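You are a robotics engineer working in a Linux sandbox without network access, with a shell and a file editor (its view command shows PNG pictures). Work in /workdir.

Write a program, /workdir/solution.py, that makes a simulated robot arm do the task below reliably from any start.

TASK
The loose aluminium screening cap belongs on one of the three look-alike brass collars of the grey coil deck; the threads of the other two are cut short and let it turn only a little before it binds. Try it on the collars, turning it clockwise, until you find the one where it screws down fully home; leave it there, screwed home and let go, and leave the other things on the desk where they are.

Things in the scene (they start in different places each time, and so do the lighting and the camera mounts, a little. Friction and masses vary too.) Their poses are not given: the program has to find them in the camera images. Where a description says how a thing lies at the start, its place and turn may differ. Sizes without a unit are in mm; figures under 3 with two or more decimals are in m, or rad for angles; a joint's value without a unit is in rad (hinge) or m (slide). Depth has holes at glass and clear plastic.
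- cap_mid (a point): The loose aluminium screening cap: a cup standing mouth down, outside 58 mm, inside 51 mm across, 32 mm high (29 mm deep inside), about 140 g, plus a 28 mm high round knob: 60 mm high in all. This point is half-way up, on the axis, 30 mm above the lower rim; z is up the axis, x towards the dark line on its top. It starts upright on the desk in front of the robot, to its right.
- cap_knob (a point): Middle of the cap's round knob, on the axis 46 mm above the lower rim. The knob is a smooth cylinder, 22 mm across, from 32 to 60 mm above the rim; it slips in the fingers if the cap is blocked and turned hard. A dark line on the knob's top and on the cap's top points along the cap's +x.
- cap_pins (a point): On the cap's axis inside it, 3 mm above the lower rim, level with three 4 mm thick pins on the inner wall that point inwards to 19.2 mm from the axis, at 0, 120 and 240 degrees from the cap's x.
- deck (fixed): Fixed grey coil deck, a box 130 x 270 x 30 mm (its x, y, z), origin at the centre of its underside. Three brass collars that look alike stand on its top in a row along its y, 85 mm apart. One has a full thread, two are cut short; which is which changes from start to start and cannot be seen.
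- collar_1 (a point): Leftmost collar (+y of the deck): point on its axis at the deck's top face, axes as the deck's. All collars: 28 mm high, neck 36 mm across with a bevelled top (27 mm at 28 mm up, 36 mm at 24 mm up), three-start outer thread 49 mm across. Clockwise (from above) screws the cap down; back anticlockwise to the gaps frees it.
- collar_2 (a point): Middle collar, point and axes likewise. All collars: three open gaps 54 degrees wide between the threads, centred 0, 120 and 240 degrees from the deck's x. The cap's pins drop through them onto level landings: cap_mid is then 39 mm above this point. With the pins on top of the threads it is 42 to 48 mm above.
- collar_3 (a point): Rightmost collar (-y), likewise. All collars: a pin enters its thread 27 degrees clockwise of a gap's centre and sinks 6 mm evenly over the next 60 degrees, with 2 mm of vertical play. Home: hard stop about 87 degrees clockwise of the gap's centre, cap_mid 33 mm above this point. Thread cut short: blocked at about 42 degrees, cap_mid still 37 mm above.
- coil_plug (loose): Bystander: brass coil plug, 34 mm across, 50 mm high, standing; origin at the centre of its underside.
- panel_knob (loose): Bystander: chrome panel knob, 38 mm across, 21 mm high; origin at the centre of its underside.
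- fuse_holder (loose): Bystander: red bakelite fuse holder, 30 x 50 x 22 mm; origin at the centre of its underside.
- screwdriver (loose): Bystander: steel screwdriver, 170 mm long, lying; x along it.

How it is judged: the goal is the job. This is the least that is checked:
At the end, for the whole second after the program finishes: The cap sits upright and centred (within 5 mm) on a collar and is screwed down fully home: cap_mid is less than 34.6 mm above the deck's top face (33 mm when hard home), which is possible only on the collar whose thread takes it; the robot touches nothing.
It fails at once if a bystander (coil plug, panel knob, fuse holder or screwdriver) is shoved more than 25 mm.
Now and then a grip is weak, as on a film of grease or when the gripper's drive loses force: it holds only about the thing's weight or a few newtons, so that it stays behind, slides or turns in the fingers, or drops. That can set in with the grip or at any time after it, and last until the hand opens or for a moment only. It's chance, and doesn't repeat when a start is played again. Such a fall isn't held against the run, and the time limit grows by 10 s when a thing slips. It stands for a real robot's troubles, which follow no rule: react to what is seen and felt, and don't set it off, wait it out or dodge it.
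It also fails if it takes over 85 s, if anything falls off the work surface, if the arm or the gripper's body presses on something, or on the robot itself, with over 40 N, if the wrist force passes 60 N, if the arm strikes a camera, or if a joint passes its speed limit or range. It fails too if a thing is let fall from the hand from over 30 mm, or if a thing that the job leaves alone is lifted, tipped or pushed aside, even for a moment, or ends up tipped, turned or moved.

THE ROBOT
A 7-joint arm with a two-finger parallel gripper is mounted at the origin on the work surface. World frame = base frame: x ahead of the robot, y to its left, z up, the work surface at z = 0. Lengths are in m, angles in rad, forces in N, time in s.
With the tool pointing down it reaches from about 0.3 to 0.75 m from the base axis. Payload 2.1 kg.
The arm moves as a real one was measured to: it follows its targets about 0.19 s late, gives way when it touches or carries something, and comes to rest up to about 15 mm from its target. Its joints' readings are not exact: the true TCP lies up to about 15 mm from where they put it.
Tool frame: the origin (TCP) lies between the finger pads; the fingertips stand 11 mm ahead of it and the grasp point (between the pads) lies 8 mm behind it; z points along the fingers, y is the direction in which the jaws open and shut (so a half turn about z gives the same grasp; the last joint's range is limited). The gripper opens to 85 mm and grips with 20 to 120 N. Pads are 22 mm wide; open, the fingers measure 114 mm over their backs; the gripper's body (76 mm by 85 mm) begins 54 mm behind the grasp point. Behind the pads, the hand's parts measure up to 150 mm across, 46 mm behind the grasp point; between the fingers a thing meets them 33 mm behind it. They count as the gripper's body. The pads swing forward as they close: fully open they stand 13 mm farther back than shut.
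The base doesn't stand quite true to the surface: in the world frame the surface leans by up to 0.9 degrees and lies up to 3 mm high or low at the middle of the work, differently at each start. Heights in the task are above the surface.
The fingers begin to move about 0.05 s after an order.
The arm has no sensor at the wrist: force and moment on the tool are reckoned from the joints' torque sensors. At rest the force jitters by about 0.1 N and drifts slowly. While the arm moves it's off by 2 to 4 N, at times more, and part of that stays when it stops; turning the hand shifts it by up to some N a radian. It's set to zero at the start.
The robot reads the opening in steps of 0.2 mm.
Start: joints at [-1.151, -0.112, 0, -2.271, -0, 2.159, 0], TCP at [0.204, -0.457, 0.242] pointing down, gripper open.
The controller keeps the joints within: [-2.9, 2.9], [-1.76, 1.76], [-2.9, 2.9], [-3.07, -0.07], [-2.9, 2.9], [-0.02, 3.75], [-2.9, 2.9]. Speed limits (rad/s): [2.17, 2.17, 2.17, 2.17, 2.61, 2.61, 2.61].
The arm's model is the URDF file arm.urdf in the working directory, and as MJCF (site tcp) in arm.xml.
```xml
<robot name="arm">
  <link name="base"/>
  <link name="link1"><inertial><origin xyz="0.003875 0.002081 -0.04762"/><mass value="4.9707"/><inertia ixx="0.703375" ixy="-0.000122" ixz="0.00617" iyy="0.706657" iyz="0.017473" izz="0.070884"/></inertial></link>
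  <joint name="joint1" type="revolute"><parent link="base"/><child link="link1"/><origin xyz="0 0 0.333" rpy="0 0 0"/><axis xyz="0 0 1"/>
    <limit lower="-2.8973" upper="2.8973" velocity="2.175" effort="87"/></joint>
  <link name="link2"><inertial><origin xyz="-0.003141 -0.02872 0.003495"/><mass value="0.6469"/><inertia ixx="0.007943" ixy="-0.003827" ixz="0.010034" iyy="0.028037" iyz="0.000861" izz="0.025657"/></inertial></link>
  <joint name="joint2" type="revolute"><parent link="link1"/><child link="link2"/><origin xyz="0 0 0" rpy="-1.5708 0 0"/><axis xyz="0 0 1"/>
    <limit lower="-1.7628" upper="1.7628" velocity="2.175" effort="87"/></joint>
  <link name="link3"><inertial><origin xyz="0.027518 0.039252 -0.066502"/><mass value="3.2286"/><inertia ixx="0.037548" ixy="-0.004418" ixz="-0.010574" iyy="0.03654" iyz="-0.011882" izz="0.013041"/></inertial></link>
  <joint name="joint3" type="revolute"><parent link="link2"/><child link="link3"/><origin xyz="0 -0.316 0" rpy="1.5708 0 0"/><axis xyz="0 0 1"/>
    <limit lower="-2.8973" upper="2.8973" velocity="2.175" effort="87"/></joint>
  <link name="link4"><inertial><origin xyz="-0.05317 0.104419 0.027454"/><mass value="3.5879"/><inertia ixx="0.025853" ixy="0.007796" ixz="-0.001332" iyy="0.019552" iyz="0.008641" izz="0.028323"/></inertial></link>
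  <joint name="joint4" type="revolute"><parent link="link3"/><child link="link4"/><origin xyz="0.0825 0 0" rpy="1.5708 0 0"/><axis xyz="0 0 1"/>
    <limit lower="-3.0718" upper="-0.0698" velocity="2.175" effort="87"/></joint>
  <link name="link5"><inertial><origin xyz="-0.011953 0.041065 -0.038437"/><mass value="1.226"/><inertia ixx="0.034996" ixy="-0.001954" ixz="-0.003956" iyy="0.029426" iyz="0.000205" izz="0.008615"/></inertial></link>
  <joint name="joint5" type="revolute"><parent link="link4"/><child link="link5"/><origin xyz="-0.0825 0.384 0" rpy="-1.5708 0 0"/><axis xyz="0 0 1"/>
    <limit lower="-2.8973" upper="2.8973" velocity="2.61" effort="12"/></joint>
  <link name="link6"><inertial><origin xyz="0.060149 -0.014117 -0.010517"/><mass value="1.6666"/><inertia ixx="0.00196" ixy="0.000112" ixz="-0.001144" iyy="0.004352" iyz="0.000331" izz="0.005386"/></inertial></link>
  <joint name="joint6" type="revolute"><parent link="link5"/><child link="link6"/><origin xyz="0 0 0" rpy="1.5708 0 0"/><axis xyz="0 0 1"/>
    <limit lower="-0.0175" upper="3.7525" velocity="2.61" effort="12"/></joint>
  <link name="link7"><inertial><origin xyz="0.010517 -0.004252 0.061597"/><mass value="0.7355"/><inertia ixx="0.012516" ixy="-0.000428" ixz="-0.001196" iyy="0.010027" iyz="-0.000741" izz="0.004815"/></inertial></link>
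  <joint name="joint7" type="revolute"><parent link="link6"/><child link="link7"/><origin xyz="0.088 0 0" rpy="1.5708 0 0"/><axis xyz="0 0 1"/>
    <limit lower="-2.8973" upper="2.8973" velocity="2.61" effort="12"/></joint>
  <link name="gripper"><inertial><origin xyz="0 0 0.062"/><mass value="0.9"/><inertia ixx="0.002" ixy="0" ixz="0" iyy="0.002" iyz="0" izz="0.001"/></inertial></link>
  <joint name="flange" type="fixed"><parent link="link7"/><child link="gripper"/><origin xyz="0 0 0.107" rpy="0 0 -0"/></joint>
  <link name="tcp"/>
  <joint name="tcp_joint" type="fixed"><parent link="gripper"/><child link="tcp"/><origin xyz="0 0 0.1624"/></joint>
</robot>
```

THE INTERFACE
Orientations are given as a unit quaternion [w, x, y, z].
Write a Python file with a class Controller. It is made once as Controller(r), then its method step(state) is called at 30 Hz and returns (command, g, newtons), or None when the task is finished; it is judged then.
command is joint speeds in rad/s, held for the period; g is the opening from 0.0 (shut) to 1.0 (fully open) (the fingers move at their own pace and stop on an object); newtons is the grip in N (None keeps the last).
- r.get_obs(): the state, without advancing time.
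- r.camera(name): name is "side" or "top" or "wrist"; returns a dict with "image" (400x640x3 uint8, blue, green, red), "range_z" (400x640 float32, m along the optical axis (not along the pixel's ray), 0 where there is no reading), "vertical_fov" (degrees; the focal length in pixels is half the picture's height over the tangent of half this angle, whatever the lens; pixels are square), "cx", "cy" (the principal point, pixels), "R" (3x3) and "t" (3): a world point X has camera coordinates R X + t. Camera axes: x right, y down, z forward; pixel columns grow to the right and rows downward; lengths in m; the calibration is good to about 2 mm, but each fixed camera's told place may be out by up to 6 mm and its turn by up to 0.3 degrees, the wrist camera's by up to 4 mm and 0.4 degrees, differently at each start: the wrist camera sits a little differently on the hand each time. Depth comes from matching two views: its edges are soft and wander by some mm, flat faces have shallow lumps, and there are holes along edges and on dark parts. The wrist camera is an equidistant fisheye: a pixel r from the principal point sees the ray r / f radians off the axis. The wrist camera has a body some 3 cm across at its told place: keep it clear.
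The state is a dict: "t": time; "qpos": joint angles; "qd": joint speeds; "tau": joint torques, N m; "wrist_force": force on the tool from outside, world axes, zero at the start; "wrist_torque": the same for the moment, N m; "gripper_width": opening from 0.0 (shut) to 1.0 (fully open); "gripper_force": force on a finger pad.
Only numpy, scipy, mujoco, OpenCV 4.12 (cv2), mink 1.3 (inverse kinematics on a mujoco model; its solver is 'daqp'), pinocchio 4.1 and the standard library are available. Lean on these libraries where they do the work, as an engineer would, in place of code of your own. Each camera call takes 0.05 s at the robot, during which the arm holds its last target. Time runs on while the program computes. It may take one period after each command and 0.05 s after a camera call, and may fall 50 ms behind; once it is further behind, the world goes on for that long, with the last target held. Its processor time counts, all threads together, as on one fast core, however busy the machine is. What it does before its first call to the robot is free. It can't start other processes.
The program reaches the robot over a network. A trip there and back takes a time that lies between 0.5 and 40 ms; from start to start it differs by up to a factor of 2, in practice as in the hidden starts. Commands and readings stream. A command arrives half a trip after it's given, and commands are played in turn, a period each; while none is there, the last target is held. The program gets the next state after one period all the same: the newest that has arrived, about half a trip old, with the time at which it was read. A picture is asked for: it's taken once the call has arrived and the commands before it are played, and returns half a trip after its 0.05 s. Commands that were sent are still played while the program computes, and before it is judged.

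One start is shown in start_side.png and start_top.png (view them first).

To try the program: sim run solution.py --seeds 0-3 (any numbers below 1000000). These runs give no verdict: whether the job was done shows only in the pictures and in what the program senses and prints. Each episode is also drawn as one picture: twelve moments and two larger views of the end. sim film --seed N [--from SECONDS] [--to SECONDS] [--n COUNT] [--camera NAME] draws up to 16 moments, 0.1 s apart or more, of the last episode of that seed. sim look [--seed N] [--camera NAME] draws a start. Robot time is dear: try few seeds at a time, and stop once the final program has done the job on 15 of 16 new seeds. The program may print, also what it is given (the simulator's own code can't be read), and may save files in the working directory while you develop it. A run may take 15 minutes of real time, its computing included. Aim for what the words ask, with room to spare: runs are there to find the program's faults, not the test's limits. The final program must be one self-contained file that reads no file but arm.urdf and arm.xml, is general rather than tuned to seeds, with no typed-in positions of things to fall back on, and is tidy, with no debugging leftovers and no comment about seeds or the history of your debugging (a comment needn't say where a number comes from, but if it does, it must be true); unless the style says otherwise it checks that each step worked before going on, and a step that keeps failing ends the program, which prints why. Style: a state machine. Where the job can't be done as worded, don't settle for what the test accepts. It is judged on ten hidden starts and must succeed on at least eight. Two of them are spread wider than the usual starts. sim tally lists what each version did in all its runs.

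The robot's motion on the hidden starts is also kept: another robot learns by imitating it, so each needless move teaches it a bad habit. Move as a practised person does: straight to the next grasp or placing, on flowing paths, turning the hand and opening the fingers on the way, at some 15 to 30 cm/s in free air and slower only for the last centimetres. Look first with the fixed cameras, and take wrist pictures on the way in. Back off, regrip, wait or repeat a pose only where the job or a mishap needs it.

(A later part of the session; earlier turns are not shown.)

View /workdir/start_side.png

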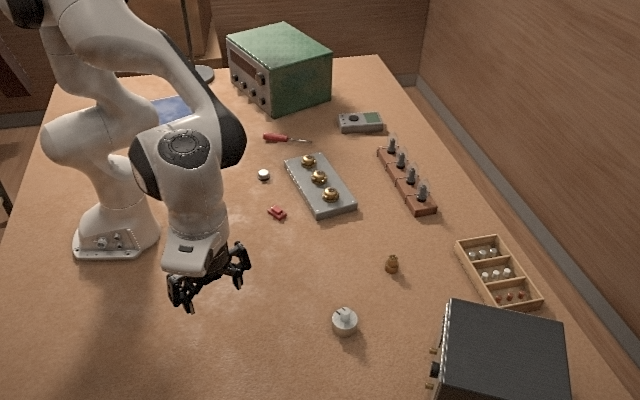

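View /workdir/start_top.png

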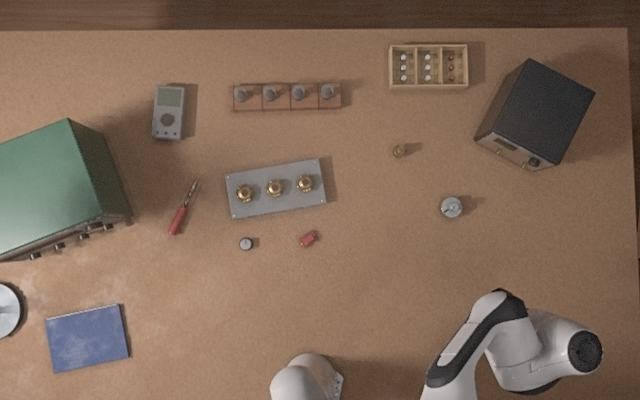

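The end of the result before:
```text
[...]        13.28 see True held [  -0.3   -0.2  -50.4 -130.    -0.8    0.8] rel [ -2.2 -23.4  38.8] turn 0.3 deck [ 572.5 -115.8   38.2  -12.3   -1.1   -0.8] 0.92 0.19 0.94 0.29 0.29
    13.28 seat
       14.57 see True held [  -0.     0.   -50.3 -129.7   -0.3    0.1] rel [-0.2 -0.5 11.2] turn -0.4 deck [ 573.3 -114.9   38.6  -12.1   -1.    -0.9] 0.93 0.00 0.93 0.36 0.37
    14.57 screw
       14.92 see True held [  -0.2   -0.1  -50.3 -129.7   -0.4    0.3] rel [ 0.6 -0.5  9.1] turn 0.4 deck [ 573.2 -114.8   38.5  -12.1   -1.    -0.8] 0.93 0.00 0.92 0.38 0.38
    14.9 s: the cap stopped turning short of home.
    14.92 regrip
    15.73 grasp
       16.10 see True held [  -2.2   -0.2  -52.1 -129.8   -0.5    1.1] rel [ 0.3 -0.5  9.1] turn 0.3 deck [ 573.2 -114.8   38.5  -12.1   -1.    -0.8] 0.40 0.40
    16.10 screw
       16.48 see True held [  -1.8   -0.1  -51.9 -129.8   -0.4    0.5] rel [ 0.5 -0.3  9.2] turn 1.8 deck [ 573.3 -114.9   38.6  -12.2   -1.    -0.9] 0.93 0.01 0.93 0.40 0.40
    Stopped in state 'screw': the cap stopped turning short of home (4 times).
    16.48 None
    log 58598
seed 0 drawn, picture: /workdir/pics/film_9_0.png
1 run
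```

```bash
cd /workdir; cat > lg.py <<'E'
import pickle,sys,numpy as np,cv2
np.set_printoptions(precision=1,suppress=True,linewidth=220,floatmode='fixed')
log,pics=pickle.load(open(f'data/r_{sys.argv[1]}.pkl','rb')); a,b,n=map(float,sys.argv[2:5]); S=np.array([1e3]*3+[57.3]*3)
for l in [l for l in log if a<=l['t']<=b][::int(n)]:
    print('%.2f'%l['t'],l['n'],(l['at']*S)[:4],(l['at']-l['ref'])*S,l['wrist_force'],'tz %.2f t7 %.2f qd7 %.2f w %.1f g %.0f'%(l['wrist_torque'][2],l['tau'][6],l['qd'][6],l['gripper_width']*85,l['gripper_force']))
E
cat > pc.py <<'E'
import pickle,sys,numpy as np,cv2
log,pics=pickle.load(open(f'data/r_{sys.argv[1]}.pkl','rb')); o=[]
for t in sys.argv[2:]:
    p=min(pics,key=lambda p:abs(p['t']-float(t))); im=p['v']['image'].copy(); cv2.putText(im,'%.2f'%p['t'],(5,20),0,.6,(255,255,255)); o.append(im)
if len(o)%2: o.append(o[0]*0)
cv2.imwrite('a.png',np.vstack([np.hstack(o[i:i+2]) for i in range(0,len(o),2)]))
E
python lg.py 58598 1.8 6.9 3; python lg.py 58598 9.2 11.4 1; python pc.py 58598 3.3 5.04 6.47 11.06
```

View /workdir/a.png

```text
1.82 descend [ 401.8 -337.3  128.4  -51.5] [ -8.2   3.2  23.0 -13.4   0.6   0.0] [-0.7  0.6  0.7] tz 0.03 t7 -0.50 qd7 -0.78 w 46.8 g 0
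1.93 descend [ 408.2 -334.8  117.3  -45.8] [ -1.2   7.2  18.8 -12.8   0.7  -0.0] [-0.4  1.3 -1.2] tz 0.07 t7 -0.41 qd7 -0.94 w 46.8 g 0
2.02 descend [ 410.2 -335.5  107.0  -40.3] [  1.0   7.5  12.8 -10.4   0.8  -0.1] [-1.3  1.9 -2.3] tz 0.13 t7 -0.27 qd7 -0.93 w 46.8 g 0
2.17 descend [ 409.8 -338.7   96.0  -33.9] [-0.6  4.3  5.6 -4.8  0.9 -0.0] [-2.8  1.3 -1.2] tz 0.15 t7 -0.22 qd7 -0.52 w 46.8 g 0
2.27 descend [ 409.6 -341.1   92.6  -31.6] [-2.6  1.6  7.9 -2.5  1.0  0.0] [-6.3  0.7  0.3] tz 0.26 t7 0.06 qd7 -0.23 w 46.8 g 0
2.38 descend [ 410.4 -342.7   90.2  -30.9] [-2.7 -0.1 13.4 -1.8  0.8  0.0] [-4.3  0.1 -1.5] tz 0.16 t7 0.11 qd7 -0.00 w 46.8 g 0
2.48 descend [ 411.4 -343.6   86.6  -30.5] [-1.6 -0.8 18.2 -1.4  0.5  0.0] [-3.2  0.0 -0.2] tz 0.11 t7 0.12 qd7 -0.00 w 46.8 g 0
2.58 descend [ 412.5 -343.7   80.6  -30.2] [-0.5 -0.7 19.5 -1.1  0.3 -0.0] [-2.5 -0.5  1.3] tz 0.07 t7 0.01 qd7 -0.00 w 46.8 g 0
2.67 descend [ 412.9 -343.5   72.6  -30.0] [-0.1 -0.4 16.2 -0.9  0.2  0.0] [-3.2  1.4  0.1] tz 0.16 t7 0.01 qd7 -0.00 w 46.8 g 0
2.77 descend [ 412.8 -343.2   64.2  -29.9] [-0.2 -0.1  8.7 -0.7  0.3  0.1] [-4.0  1.2 -0.3] tz 0.18 t7 -0.07 qd7 0.00 w 46.8 g 0
2.88 descend [ 412.4 -342.7   57.2  -29.8] [-0.5  0.4  1.8 -0.6  0.3  0.2] [-2.8  0.1 -0.9] tz 0.10 t7 -0.27 qd7 -0.00 w 46.8 g 0
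2.98 grasp [ 412.3 -342.1   53.4  -29.6] [-0.7  1.0 -2.0 -0.5  0.4  0.3] [-2.1  1.4 -0.4] tz 0.12 t7 -0.28 qd7 -0.03 w 46.8 g 0
3.08 grasp [ 412.6 -341.8   52.5  -29.4] [-0.4  1.2 -2.9 -0.2  0.4  0.2] [-0.8  0.9 -1.5] tz 0.05 t7 -0.34 qd7 -0.05 w 36.0 g 0
3.17 grasp [ 413.0 -342.0   52.7  -29.1] [-0.0  1.1 -2.7  0.1  0.3  0.2] [-4.2 -1.0  4.9] tz 0.13 t7 -0.30 qd7 -0.08 w 21.1 g 14
3.27 grasp [ 413.2 -342.2   53.2  -28.9] [ 0.2  0.9 -2.2  0.2  0.2  0.1] [-3.1  0.0 -0.9] tz 0.12 t7 -0.26 qd7 -0.01 w 19.4 g 78
3.42 carry [ 413.1 -342.2   53.1  -28.9] [ 0.1  0.5 -6.3  0.2  0.2  0.1] [-3.2 -0.2 -0.5] tz 0.11 t7 -0.25 qd7 0.00 w 19.4 g 78
3.52 carry [ 413.2 -342.2   53.2  -28.9] [  0.0  -0.0 -16.6   0.2   0.2   0.1] [-3.6  0.5 -1.6] tz 0.14 t7 -0.09 qd7 -0.00 w 19.4 g 78
3.62 carry [ 413.6 -342.6   54.5  -28.9] [  0.5  -0.4 -29.2   0.2   0.2   0.0] [-3.6 -1.4 -4.6] tz 0.08 t7 -0.10 qd7 0.00 w 19.4 g 78
3.73 carry [ 414.1 -343.1   59.9  -28.9] [  0.9  -0.9 -38.6   0.2   0.1  -0.1] [-3.5 -0.1 -5.9] tz 0.12 t7 -0.10 qd7 -0.00 w 19.4 g 78
3.83 carry [ 414.1 -343.2   70.7  -28.9] [  0.9  -1.1 -40.8   0.2   0.0  -0.1] [-3.0  0.3 -4.7] tz 0.11 t7 -0.14 qd7 0.00 w 19.4 g 78
3.92 carry [ 413.9 -343.2   85.4  -28.9] [  0.5  -1.3 -34.7   0.2  -0.0  -0.0] [-5.6  1.3 -3.7] tz 0.22 t7 -0.03 qd7 0.00 w 19.4 g 78
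4.03 carry [ 414.3 -343.4  101.0  -28.9] [ -2.9  -6.0 -20.9  -0.5  -0.2  -0.1] [-2.6  1.9 -3.4] tz 0.15 t7 -0.14 qd7 -0.00 w 19.4 g 78
4.12 carry [ 415.1 -343.2  113.7  -28.8] [ -9.6 -14.6  -8.3  -1.8  -0.4  -0.2] [-2.5 -2.3 -2.4] tz 0.01 t7 -0.41 qd7 -0.02 w 19.4 g 78
4.22 carry [ 417.4 -339.9  119.9  -28.1] [-18.1 -23.7  -2.2  -3.0  -0.7  -0.4] [-2.2 -1.6 -1.9] tz 0.02 t7 -0.36 qd7 -0.08 w 19.4 g 78
4.33 carry [ 422.7 -332.2  120.6  -26.7] [-25.8 -31.1  -1.5  -3.9  -0.8  -0.3] [-7.2 -1.2 -3.6] tz 0.21 t7 -0.16 qd7 -0.05 w 19.4 g 78
4.42 carry [ 431.2 -319.7  120.1  -24.9] [-31.8 -35.6  -2.2  -4.7  -0.9  -0.2] [-3.5 -0.5 -2.2] tz 0.10 t7 -0.30 qd7 -0.03 w 19.4 g 78
4.58 carry [ 450.1 -295.7  119.8  -21.5] [-28.5 -29.1  -2.5  -4.3  -0.8   0.0] [-4.6 -0.4 -4.1] tz 0.17 t7 -0.17 qd7 -0.01 w 19.4 g 78
4.67 carry [ 462.9 -280.2  120.0  -19.3] [-31.5 -30.3  -2.3  -6.1  -0.4   0.3] [-4.4  1.0 -1.9] tz 0.20 t7 -0.26 qd7 -0.04 w 19.4 g 78
4.78 carry [ 475.1 -266.5  120.3  -16.8] [-34.6 -32.1  -1.9  -7.5   0.1   0.5] [-5.3 -2.6 -2.2] tz 0.14 t7 -0.31 qd7 -0.18 w 19.4 g 78
4.88 carry [ 489.2 -251.7  120.7  -13.5] [-34.0 -31.6  -1.4  -7.5   0.2   0.4] [-5.3 -0.1 -3.4] tz 0.22 t7 -0.20 qd7 -0.23 w 19.4 g 78
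4.97 carry [ 504.2 -235.5  121.1  -10.1] [-29.8 -27.7  -1.1  -6.0  -0.0   0.0] [-5.6 -1.6 -4.0] tz 0.21 t7 -0.15 qd7 -0.20 w 19.4 g 78
5.13 seat [ 524.6 -211.1  121.0   -5.7] [-17.2 -12.0  -1.5  -3.0  -0.2  -0.1] [-4.7 -0.9 -2.6] tz 0.22 t7 -0.11 qd7 -0.08 w 19.4 g 78
5.23 seat [ 533.1 -200.9  120.5   -4.1] [-13.5  -5.6  -2.8  -2.2  -0.4   0.1] [-3.9 -0.3 -3.0] tz 0.19 t7 -0.22 qd7 -0.08 w 19.4 g 78
5.33 seat [ 538.6 -195.7  120.2   -2.8] [-9.5  0.1 -4.1 -1.2 -0.6  0.4] [-6.5  0.3 -4.5] tz 0.31 t7 -0.07 qd7 -0.11 w 19.4 g 78
5.43 seat [ 542.7 -194.2  120.6   -2.0] [-6.2  2.1 -4.4 -0.4 -0.7  0.5] [-5.1 -3.2 -2.8] tz 0.21 t7 -0.17 qd7 -0.10 w 19.4 g 78
5.53 seat [ 545.2 -195.2  121.5   -1.5] [-3.7  1.1 -3.5  0.1 -0.7  0.4] [-5.1 -2.1 -3.7] tz 0.22 t7 -0.15 qd7 -0.10 w 19.4 g 78
5.63 seat [ 546.6 -196.4  122.6   -1.3] [-2.3 -0.0 -1.9  0.2 -0.6  0.3] [-6.3 -0.2 -3.6] tz 0.29 t7 -0.07 qd7 -0.05 w 19.4 g 78
5.73 seat [ 547.2 -197.3  123.3   -1.3] [-1.7 -0.9  1.9  0.3 -0.5  0.3] [-4.5 -1.9 -2.4] tz 0.19 t7 -0.18 qd7 -0.03 w 19.4 g 78
5.83 seat [ 547.3 -198.0  123.2   -1.3] [-1.7 -1.5  6.8  0.3 -0.5  0.3] [-5.1  0.4 -3.5] tz 0.24 t7 -0.12 qd7 -0.02 w 19.4 g 78
5.93 seat [ 546.7 -198.3  121.8   -1.3] [-2.4 -1.7 11.6  0.2 -0.4  0.4] [-4.3 -1.4 -2.7] tz 0.19 t7 -0.19 qd7 -0.01 w 19.4 g 78
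6.03 seat [ 545.9 -198.4  118.5   -1.4] [-3.2 -1.6 15.1  0.2 -0.3  0.6] [-4.7  0.5 -2.2] tz 0.22 t7 -0.15 qd7 -0.00 w 19.4 g 78
6.13 seat [ 546.2 -198.5  113.6   -1.4] [-3.0 -1.6 16.8  0.2 -0.2  0.6] [-5.5 -1.9 -2.7] tz 0.23 t7 -0.15 qd7 -0.00 w 19.4 g 78
6.23 seat [ 547.4 -198.8  107.4   -1.4] [-1.8 -1.8 16.5  0.2 -0.2  0.5] [-3.8 -2.9 -0.6] tz 0.20 t7 -0.17 qd7 0.00 w 19.4 g 79
6.33 seat [ 548.9 -198.9  101.7   -1.4] [-0.4 -1.8 15.2  0.1 -0.2  0.2] [-3.7  0.6 -0.3] tz 0.19 t7 -0.19 qd7 -0.01 w 19.4 g 79
6.43 seat [ 549.5 -197.8   96.7   -1.4] [ 0.3 -0.7 12.4  0.2 -0.2  0.2] [-4.0 -0.7 -0.9] tz 0.21 t7 -0.04 qd7 -0.00 w 19.4 g 79
6.58 screw [ 550.0 -197.7   93.6   -1.4] [ 0.7 -0.5  9.1  3.8 -0.2  0.1] [-6.2 -0.6  4.6] tz 0.25 t7 0.06 qd7 0.00 w 19.4 g 80
6.68 screw [ 550.0 -197.7   93.6   -1.7] [ 0.7 -0.6  9.1 -0.3 -0.1  0.1] [-5.6  0.2  3.6] tz 0.31 t7 0.95 qd7 0.20 w 19.4 g 79
6.78 screw [ 550.1 -197.8   93.6   -2.2] [ 0.8 -0.7  9.1 -0.8 -0.1  0.0] [-5.2  0.2  2.2] tz 0.24 t7 -0.23 qd7 -0.01 w 19.4 g 79
9.21 regrip [ 550.8 -197.5   97.3   -4.7] [ 0.1 -0.2  1.1  0.9  0.3 -0.1] [-4.8 -1.7 -0.2] tz 0.19 t7 0.59 qd7 0.04 w 46.8 g 0
9.24 regrip [ 550.8 -197.5   97.3   -4.8] [ 0.1 -0.2  1.1  0.8  0.3 -0.1] [-5.2 -1.5 -0.0] tz 0.20 t7 0.62 qd7 0.03 w 46.8 g 0
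9.28 grasp [ 550.8 -197.5   97.3   -4.8] [ 0.1 -0.2  1.1  0.8  0.3 -0.1] [-5.1 -1.3  0.8] tz 0.21 t7 0.62 qd7 0.02 w 46.8 g 0
9.31 grasp [ 550.8 -197.5   97.3   -4.9] [ 0.1 -0.2  1.1  0.7  0.3 -0.1] [-4.8 -1.7  0.4] tz 0.20 t7 0.60 qd7 0.02 w 46.8 g 0
9.34 grasp [ 550.8 -197.5   97.2   -4.9] [ 0.1 -0.2  1.1  0.7  0.3 -0.1] [-4.2 -1.2  0.2] tz 0.17 t7 0.58 qd7 0.02 w 45.3 g 0
9.38 grasp [ 550.8 -197.5   97.2   -5.0] [ 0.1 -0.2  1.1  0.7  0.3 -0.1] [-4.0 -1.0 -0.1] tz 0.17 t7 0.58 qd7 0.02 w 40.8 g 0
9.41 grasp [ 550.9 -197.5   97.2   -5.0] [ 0.2 -0.2  1.1  0.6  0.2 -0.1] [-4.7 -1.2 -0.4] tz 0.19 t7 0.61 qd7 0.02 w 36.0 g 0
9.44 grasp [ 550.8 -197.5   97.2   -5.0] [ 0.1 -0.2  1.0  0.6  0.2 -0.1] [-5.2 -1.2 -0.4] tz 0.21 t7 0.64 qd7 0.02 w 30.9 g 0
9.47 grasp [ 550.8 -197.5   97.1   -5.1] [ 0.1 -0.2  0.9  0.5  0.2 -0.1] [-4.1 -1.9 -0.7] tz 0.17 t7 0.58 qd7 0.02 w 26.1 g 0
9.51 grasp [ 550.8 -197.5   97.0   -5.1] [ 0.1 -0.2  0.9  0.5  0.2 -0.1] [-4.8 -1.1  2.7] tz 0.09 t7 0.56 qd7 0.01 w 21.1 g 13
9.54 grasp [ 551.0 -197.5   97.3   -5.2] [ 0.3 -0.2  1.2  0.5  0.2 -0.2] [-4.3 -1.6 -0.7] tz 0.17 t7 0.57 qd7 0.03 w 19.2 g 78
9.57 grasp [ 551.1 -197.4   97.4   -5.2] [ 0.4 -0.1  1.2  0.4  0.2 -0.2] [-5.0 -1.8  0.7] tz 0.20 t7 0.61 qd7 0.02 w 19.2 g 79
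9.61 grasp [ 551.1 -197.4   97.4   -5.2] [ 0.4 -0.1  1.2  0.4  0.2 -0.2] [-5.0 -1.9  0.4] tz 0.20 t7 0.60 qd7 0.00 w 19.2 g 79
9.64 screw [ 551.1 -197.4   97.4   -5.2] [ 0.4 -0.1  1.5  1.2  0.2 -0.2] [-4.8 -2.0  0.3] tz 0.20 t7 0.57 qd7 0.00 w 19.2 g 79
9.72 screw [ 551.1 -197.4   97.4   -5.2] [ 0.4 -0.1  2.2  2.5  0.2 -0.2] [-5.0 -2.2  0.4] tz 0.18 t7 0.51 qd7 0.00 w 19.2 g 79
9.76 screw [ 551.1 -197.4   97.4   -5.2] [ 0.4 -0.1  3.2  4.1  0.2 -0.2] [-5.0 -2.3  0.5] tz 0.18 t7 0.51 qd7 0.00 w 19.2 g 79
9.79 screw [ 551.1 -197.4   97.4   -5.2] [ 0.4 -0.1  4.5  5.8  0.2 -0.2] [-5.1 -2.1  0.5] tz 0.21 t7 0.73 qd7 0.04 w 19.2 g 79
9.82 screw [ 551.1 -197.4   97.4   -5.4] [ 0.4 -0.1  5.8  7.4  0.2 -0.2] [-4.3 -1.9  1.1] tz 0.19 t7 0.79 qd7 0.16 w 19.2 g 79
9.86 screw [ 551.1 -197.4   97.4   -5.9] [ 0.4 -0.1  7.0  8.9  0.2 -0.2] [-4.8 -0.9  1.2] tz 0.23 t7 0.84 qd7 0.30 w 19.2 g 79
9.89 screw [ 551.1 -197.4   97.4   -6.6] [ 0.4 -0.1  8.0 10.1  0.2 -0.2] [-5.7 -2.5  1.8] tz 0.24 t7 0.85 qd7 0.44 w 19.2 g 79
9.93 screw [ 551.1 -197.4   97.3   -7.5] [ 0.4 -0.1  8.7 11.1  0.2 -0.2] [-4.2 -2.0  2.8] tz 0.19 t7 0.76 qd7 0.56 w 19.2 g 79
9.96 screw [ 551.1 -197.4   97.3   -8.7] [ 0.4 -0.1  9.0 12.0  0.2 -0.2] [-5.0 -3.5  1.1] tz 0.18 t7 0.75 qd7 0.66 w 19.2 g 79
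9.99 screw [ 551.0 -197.4   97.3  -10.0] [ 0.3 -0.1  8.9 12.6  0.2 -0.2] [-5.8 -2.0  0.5] tz 0.23 t7 0.79 qd7 0.75 w 19.2 g 79
10.03 screw [ 551.0 -197.4   97.3  -11.5] [ 0.3 -0.1  8.9 13.1  0.2 -0.2] [-6.0  0.5 -0.1] tz 0.30 t7 0.83 qd7 0.81 w 19.2 g 79
10.06 screw [ 551.1 -197.4   97.3  -13.1] [ 0.4 -0.1  8.9 13.5  0.2 -0.2] [-2.9  0.8  2.5] tz 0.19 t7 0.69 qd7 0.86 w 19.2 g 79
10.09 screw [ 551.1 -197.4   97.3  -14.8] [ 0.4 -0.1  8.9 13.8  0.2 -0.2] [-3.5  1.4  3.2] tz 0.22 t7 0.71 qd7 0.91 w 19.2 g 79
10.12 screw [ 551.1 -197.4   97.3  -16.6] [ 0.4 -0.1  8.9 14.0  0.2 -0.2] [-1.8  1.8  1.9] tz 0.17 t7 0.64 qd7 0.94 w 19.2 g 79
10.16 screw [ 551.2 -197.4   97.3  -18.4] [ 0.5 -0.1  9.1 14.2  0.2 -0.2] [-3.3 -0.6  1.9] tz 0.15 t7 0.64 qd7 0.96 w 19.2 g 79
10.19 screw [ 551.2 -197.4   97.3  -20.3] [ 0.5 -0.1  9.3 14.4  0.2 -0.2] [-4.2 -1.1  1.6] tz 0.16 t7 0.66 qd7 0.98 w 19.2 g 79
10.22 screw [ 551.2 -197.4   97.3  -22.1] [ 0.5 -0.2  9.5 14.5  0.2 -0.2] [-3.3 -2.0  0.5] tz 0.08 t7 0.59 qd7 1.00 w 19.2 g 79
10.26 screw [ 551.2 -197.4   97.3  -24.1] [ 0.5 -0.2  9.7 14.0  0.2 -0.2] [-3.8 -2.0  1.8] tz 0.12 t7 0.59 qd7 1.01 w 19.2 g 79
10.29 screw [ 551.2 -197.4   97.3  -26.0] [ 0.5 -0.2  9.8 13.2  0.2 -0.2] [-2.8  0.5  1.7] tz 0.17 t7 0.63 qd7 1.02 w 19.2 g 79
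10.32 screw [ 551.2 -197.4   97.3  -27.9] [ 0.5 -0.2  9.9 12.3  0.2 -0.2] [-3.3  0.3  2.9] tz 0.17 t7 0.64 qd7 1.02 w 19.2 g 79
10.36 screw [ 551.2 -197.4   97.2  -29.9] [ 0.5 -0.2  9.9 11.2  0.2 -0.2] [-3.5 -1.8  3.1] tz 0.08 t7 0.48 qd7 0.99 w 19.2 g 79
10.39 screw [ 551.2 -197.4   97.1  -31.7] [ 0.5 -0.1  9.9 10.1  0.2 -0.2] [-3.5  1.2 -0.4] tz 0.19 t7 0.53 qd7 0.91 w 19.2 g 79
10.43 screw [ 551.1 -197.4   97.0  -33.3] [ 0.4 -0.1  9.8  9.2  0.2 -0.2] [-2.5  0.9  1.6] tz 0.12 t7 0.44 qd7 0.82 w 19.2 g 79
10.46 screw [ 551.1 -197.4   96.8  -34.8] [ 0.4 -0.1  9.7  8.4  0.2 -0.2] [-2.2  1.9  0.3] tz 0.12 t7 0.45 qd7 0.73 w 19.2 g 79
10.49 screw [ 551.0 -197.4   96.7  -36.1] [ 0.3 -0.1  9.7  7.8  0.2 -0.2] [-3.2  1.1  1.5] tz 0.13 t7 0.47 qd7 0.65 w 19.2 g 79
10.53 screw [ 551.0 -197.3   96.6  -37.3] [ 0.3 -0.1  9.6  7.3  0.2 -0.1] [-4.4 -0.2  1.8] tz 0.11 t7 0.47 qd7 0.59 w 19.2 g 79
10.56 screw [ 550.9 -197.3   96.4  -38.4] [ 0.2 -0.0  9.6  6.9  0.2 -0.1] [-2.7  0.7  2.5] tz 0.08 t7 0.45 qd7 0.53 w 19.2 g 79
10.59 screw [ 550.9 -197.3   96.3  -39.4] [ 0.2 -0.0  9.5  6.6  0.2 -0.1] [-2.0  0.8  2.6] tz 0.07 t7 0.45 qd7 0.49 w 19.2 g 79
10.62 screw [ 550.8 -197.3   96.2  -40.3] [ 0.1 -0.0  9.5  6.4  0.2 -0.1] [-2.2  0.2  3.2] tz 0.05 t7 0.44 qd7 0.46 w 19.2 g 79
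10.66 screw [ 550.8 -197.3   96.2  -41.1] [ 0.1 -0.0  9.5  6.2  0.2 -0.1] [-0.9 -1.0  2.4] tz -0.03 t7 0.37 qd7 0.43 w 19.2 g 79
10.69 screw [ 550.8 -197.3   96.1  -41.9] [ 0.1  0.0  9.5  6.0  0.2 -0.1] [-1.3  1.3  1.7] tz 0.10 t7 0.48 qd7 0.41 w 19.2 g 79
10.72 screw [ 550.8 -197.3   96.0  -42.7] [ 0.1 -0.0  9.5  6.0  0.2 -0.1] [-1.8  1.4  3.6] tz 0.12 t7 0.52 qd7 0.39 w 19.2 g 79
10.76 screw [ 550.9 -197.3   96.0  -43.4] [ 0.2 -0.0  9.5  5.9  0.2 -0.1] [-3.3  1.7  3.1] tz 0.20 t7 0.59 qd7 0.37 w 19.2 g 79
10.79 screw [ 550.9 -197.2   96.0  -44.1] [ 0.2  0.0  9.6  5.9  0.2 -0.1] [-2.4  1.3  2.9] tz 0.24 t7 0.62 qd7 0.34 w 19.2 g 79
10.82 screw [ 550.9 -197.2   96.0  -44.7] [ 0.2  0.1  9.6  5.9  0.2 -0.1] [-2.3  1.0  3.6] tz 0.33 t7 0.71 qd7 0.31 w 19.2 g 79
10.86 screw [ 550.9 -197.2   96.0  -45.3] [ 0.2  0.1  9.6  4.0  0.2 -0.1] [-2.3  2.5  3.4] tz 0.49 t7 0.88 qd7 0.29 w 19.2 g 79
10.89 screw [ 550.9 -197.2   96.0  -45.8] [ 0.2  0.1  9.6  0.8  0.2 -0.1] [-2.1  1.9  3.0] tz 0.58 t7 0.98 qd7 0.27 w 19.2 g 79
10.93 screw [ 550.9 -197.2   96.0  -46.3] [ 0.2  0.1  9.6 -1.0  0.2 -0.1] [-2.5  1.7  1.0] tz 0.69 t7 1.09 qd7 0.26 w 19.2 g 79
10.96 screw [ 550.9 -197.2   96.0  -46.7] [ 0.2  0.1  9.6 -1.4  0.2 -0.1] [-1.5  1.8  0.7] tz 0.71 t7 0.83 qd7 0.09 w 19.2 g 79
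10.99 screw [ 550.9 -197.1   95.9  -46.7] [ 0.3  0.2  9.6 -1.4  0.2 -0.1] [-1.4  1.4  0.6] tz 0.67 t7 0.05 qd7 -0.03 w 19.2 g 79
11.03 screw [ 551.0 -197.1   95.9  -46.5] [ 0.3  0.2  9.6 -1.2  0.2 -0.1] [-1.8  0.7  1.0] tz 0.57 t7 0.00 qd7 -0.17 w 19.2 g 79
11.06 unscrew [ 551.0 -197.1   95.9  -46.1] [ 0.3  0.2  9.5 -1.1  0.2 -0.1] [-1.8  0.5  1.9] tz 0.52 t7 0.19 qd7 -0.17 w 19.2 g 79
11.14 unscrew [ 551.0 -197.1   95.9  -45.6] [ 0.3  0.2  9.4 -1.1  0.2 -0.1] [-3.4  0.1  1.3] tz 0.43 t7 0.08 qd7 -0.06 w 19.2 g 79
11.18 unscrew [ 551.0 -197.1   95.9  -45.5] [ 0.3  0.2  9.2 -1.9  0.2 -0.1] [-3.2  0.0  0.7] tz 0.40 t7 0.04 qd7 -0.04 w 19.2 g 79
11.21 unscrew [ 551.0 -197.1   95.9  -45.5] [ 0.3  0.2  8.9 -3.0  0.2 -0.1] [-3.1  0.3  0.6] tz 0.39 t7 -0.01 qd7 -0.04 w 19.2 g 79
11.24 unscrew [ 551.0 -197.1   95.9  -45.3] [ 0.3  0.2  8.6 -4.3  0.2 -0.1] [-3.6 -0.2  0.4] tz 0.35 t7 -0.09 qd7 -0.08 w 19.2 g 79
11.28 unscrew [ 551.0 -197.1   95.9  -45.1] [ 0.3  0.2  8.2 -5.8  0.2 -0.1] [-4.7 -0.1  0.4] tz 0.32 t7 -0.16 qd7 -0.15 w 19.2 g 79
11.31 unscrew [ 551.0 -197.1   95.9  -44.8] [ 0.3  0.2  7.7 -7.4  0.2 -0.1] [-3.5  0.6  0.9] tz 0.25 t7 -0.26 qd7 -0.23 w 19.2 g 79
11.34 unscrew [ 551.0 -197.1   95.9  -44.3] [ 0.3  0.2  7.3 -8.9  0.2 -0.1] [-4.4  1.5  0.9] tz 0.22 t7 -0.31 qd7 -0.32 w 19.2 g 79
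11.38 unscrew [ 551.0 -197.1   95.9  -43.5] [  0.3   0.2   6.7 -10.4   0.2  -0.1] [-3.6  0.7  3.2] tz 0.07 t7 -0.47 qd7 -0.42 w 19.2 g 79
```

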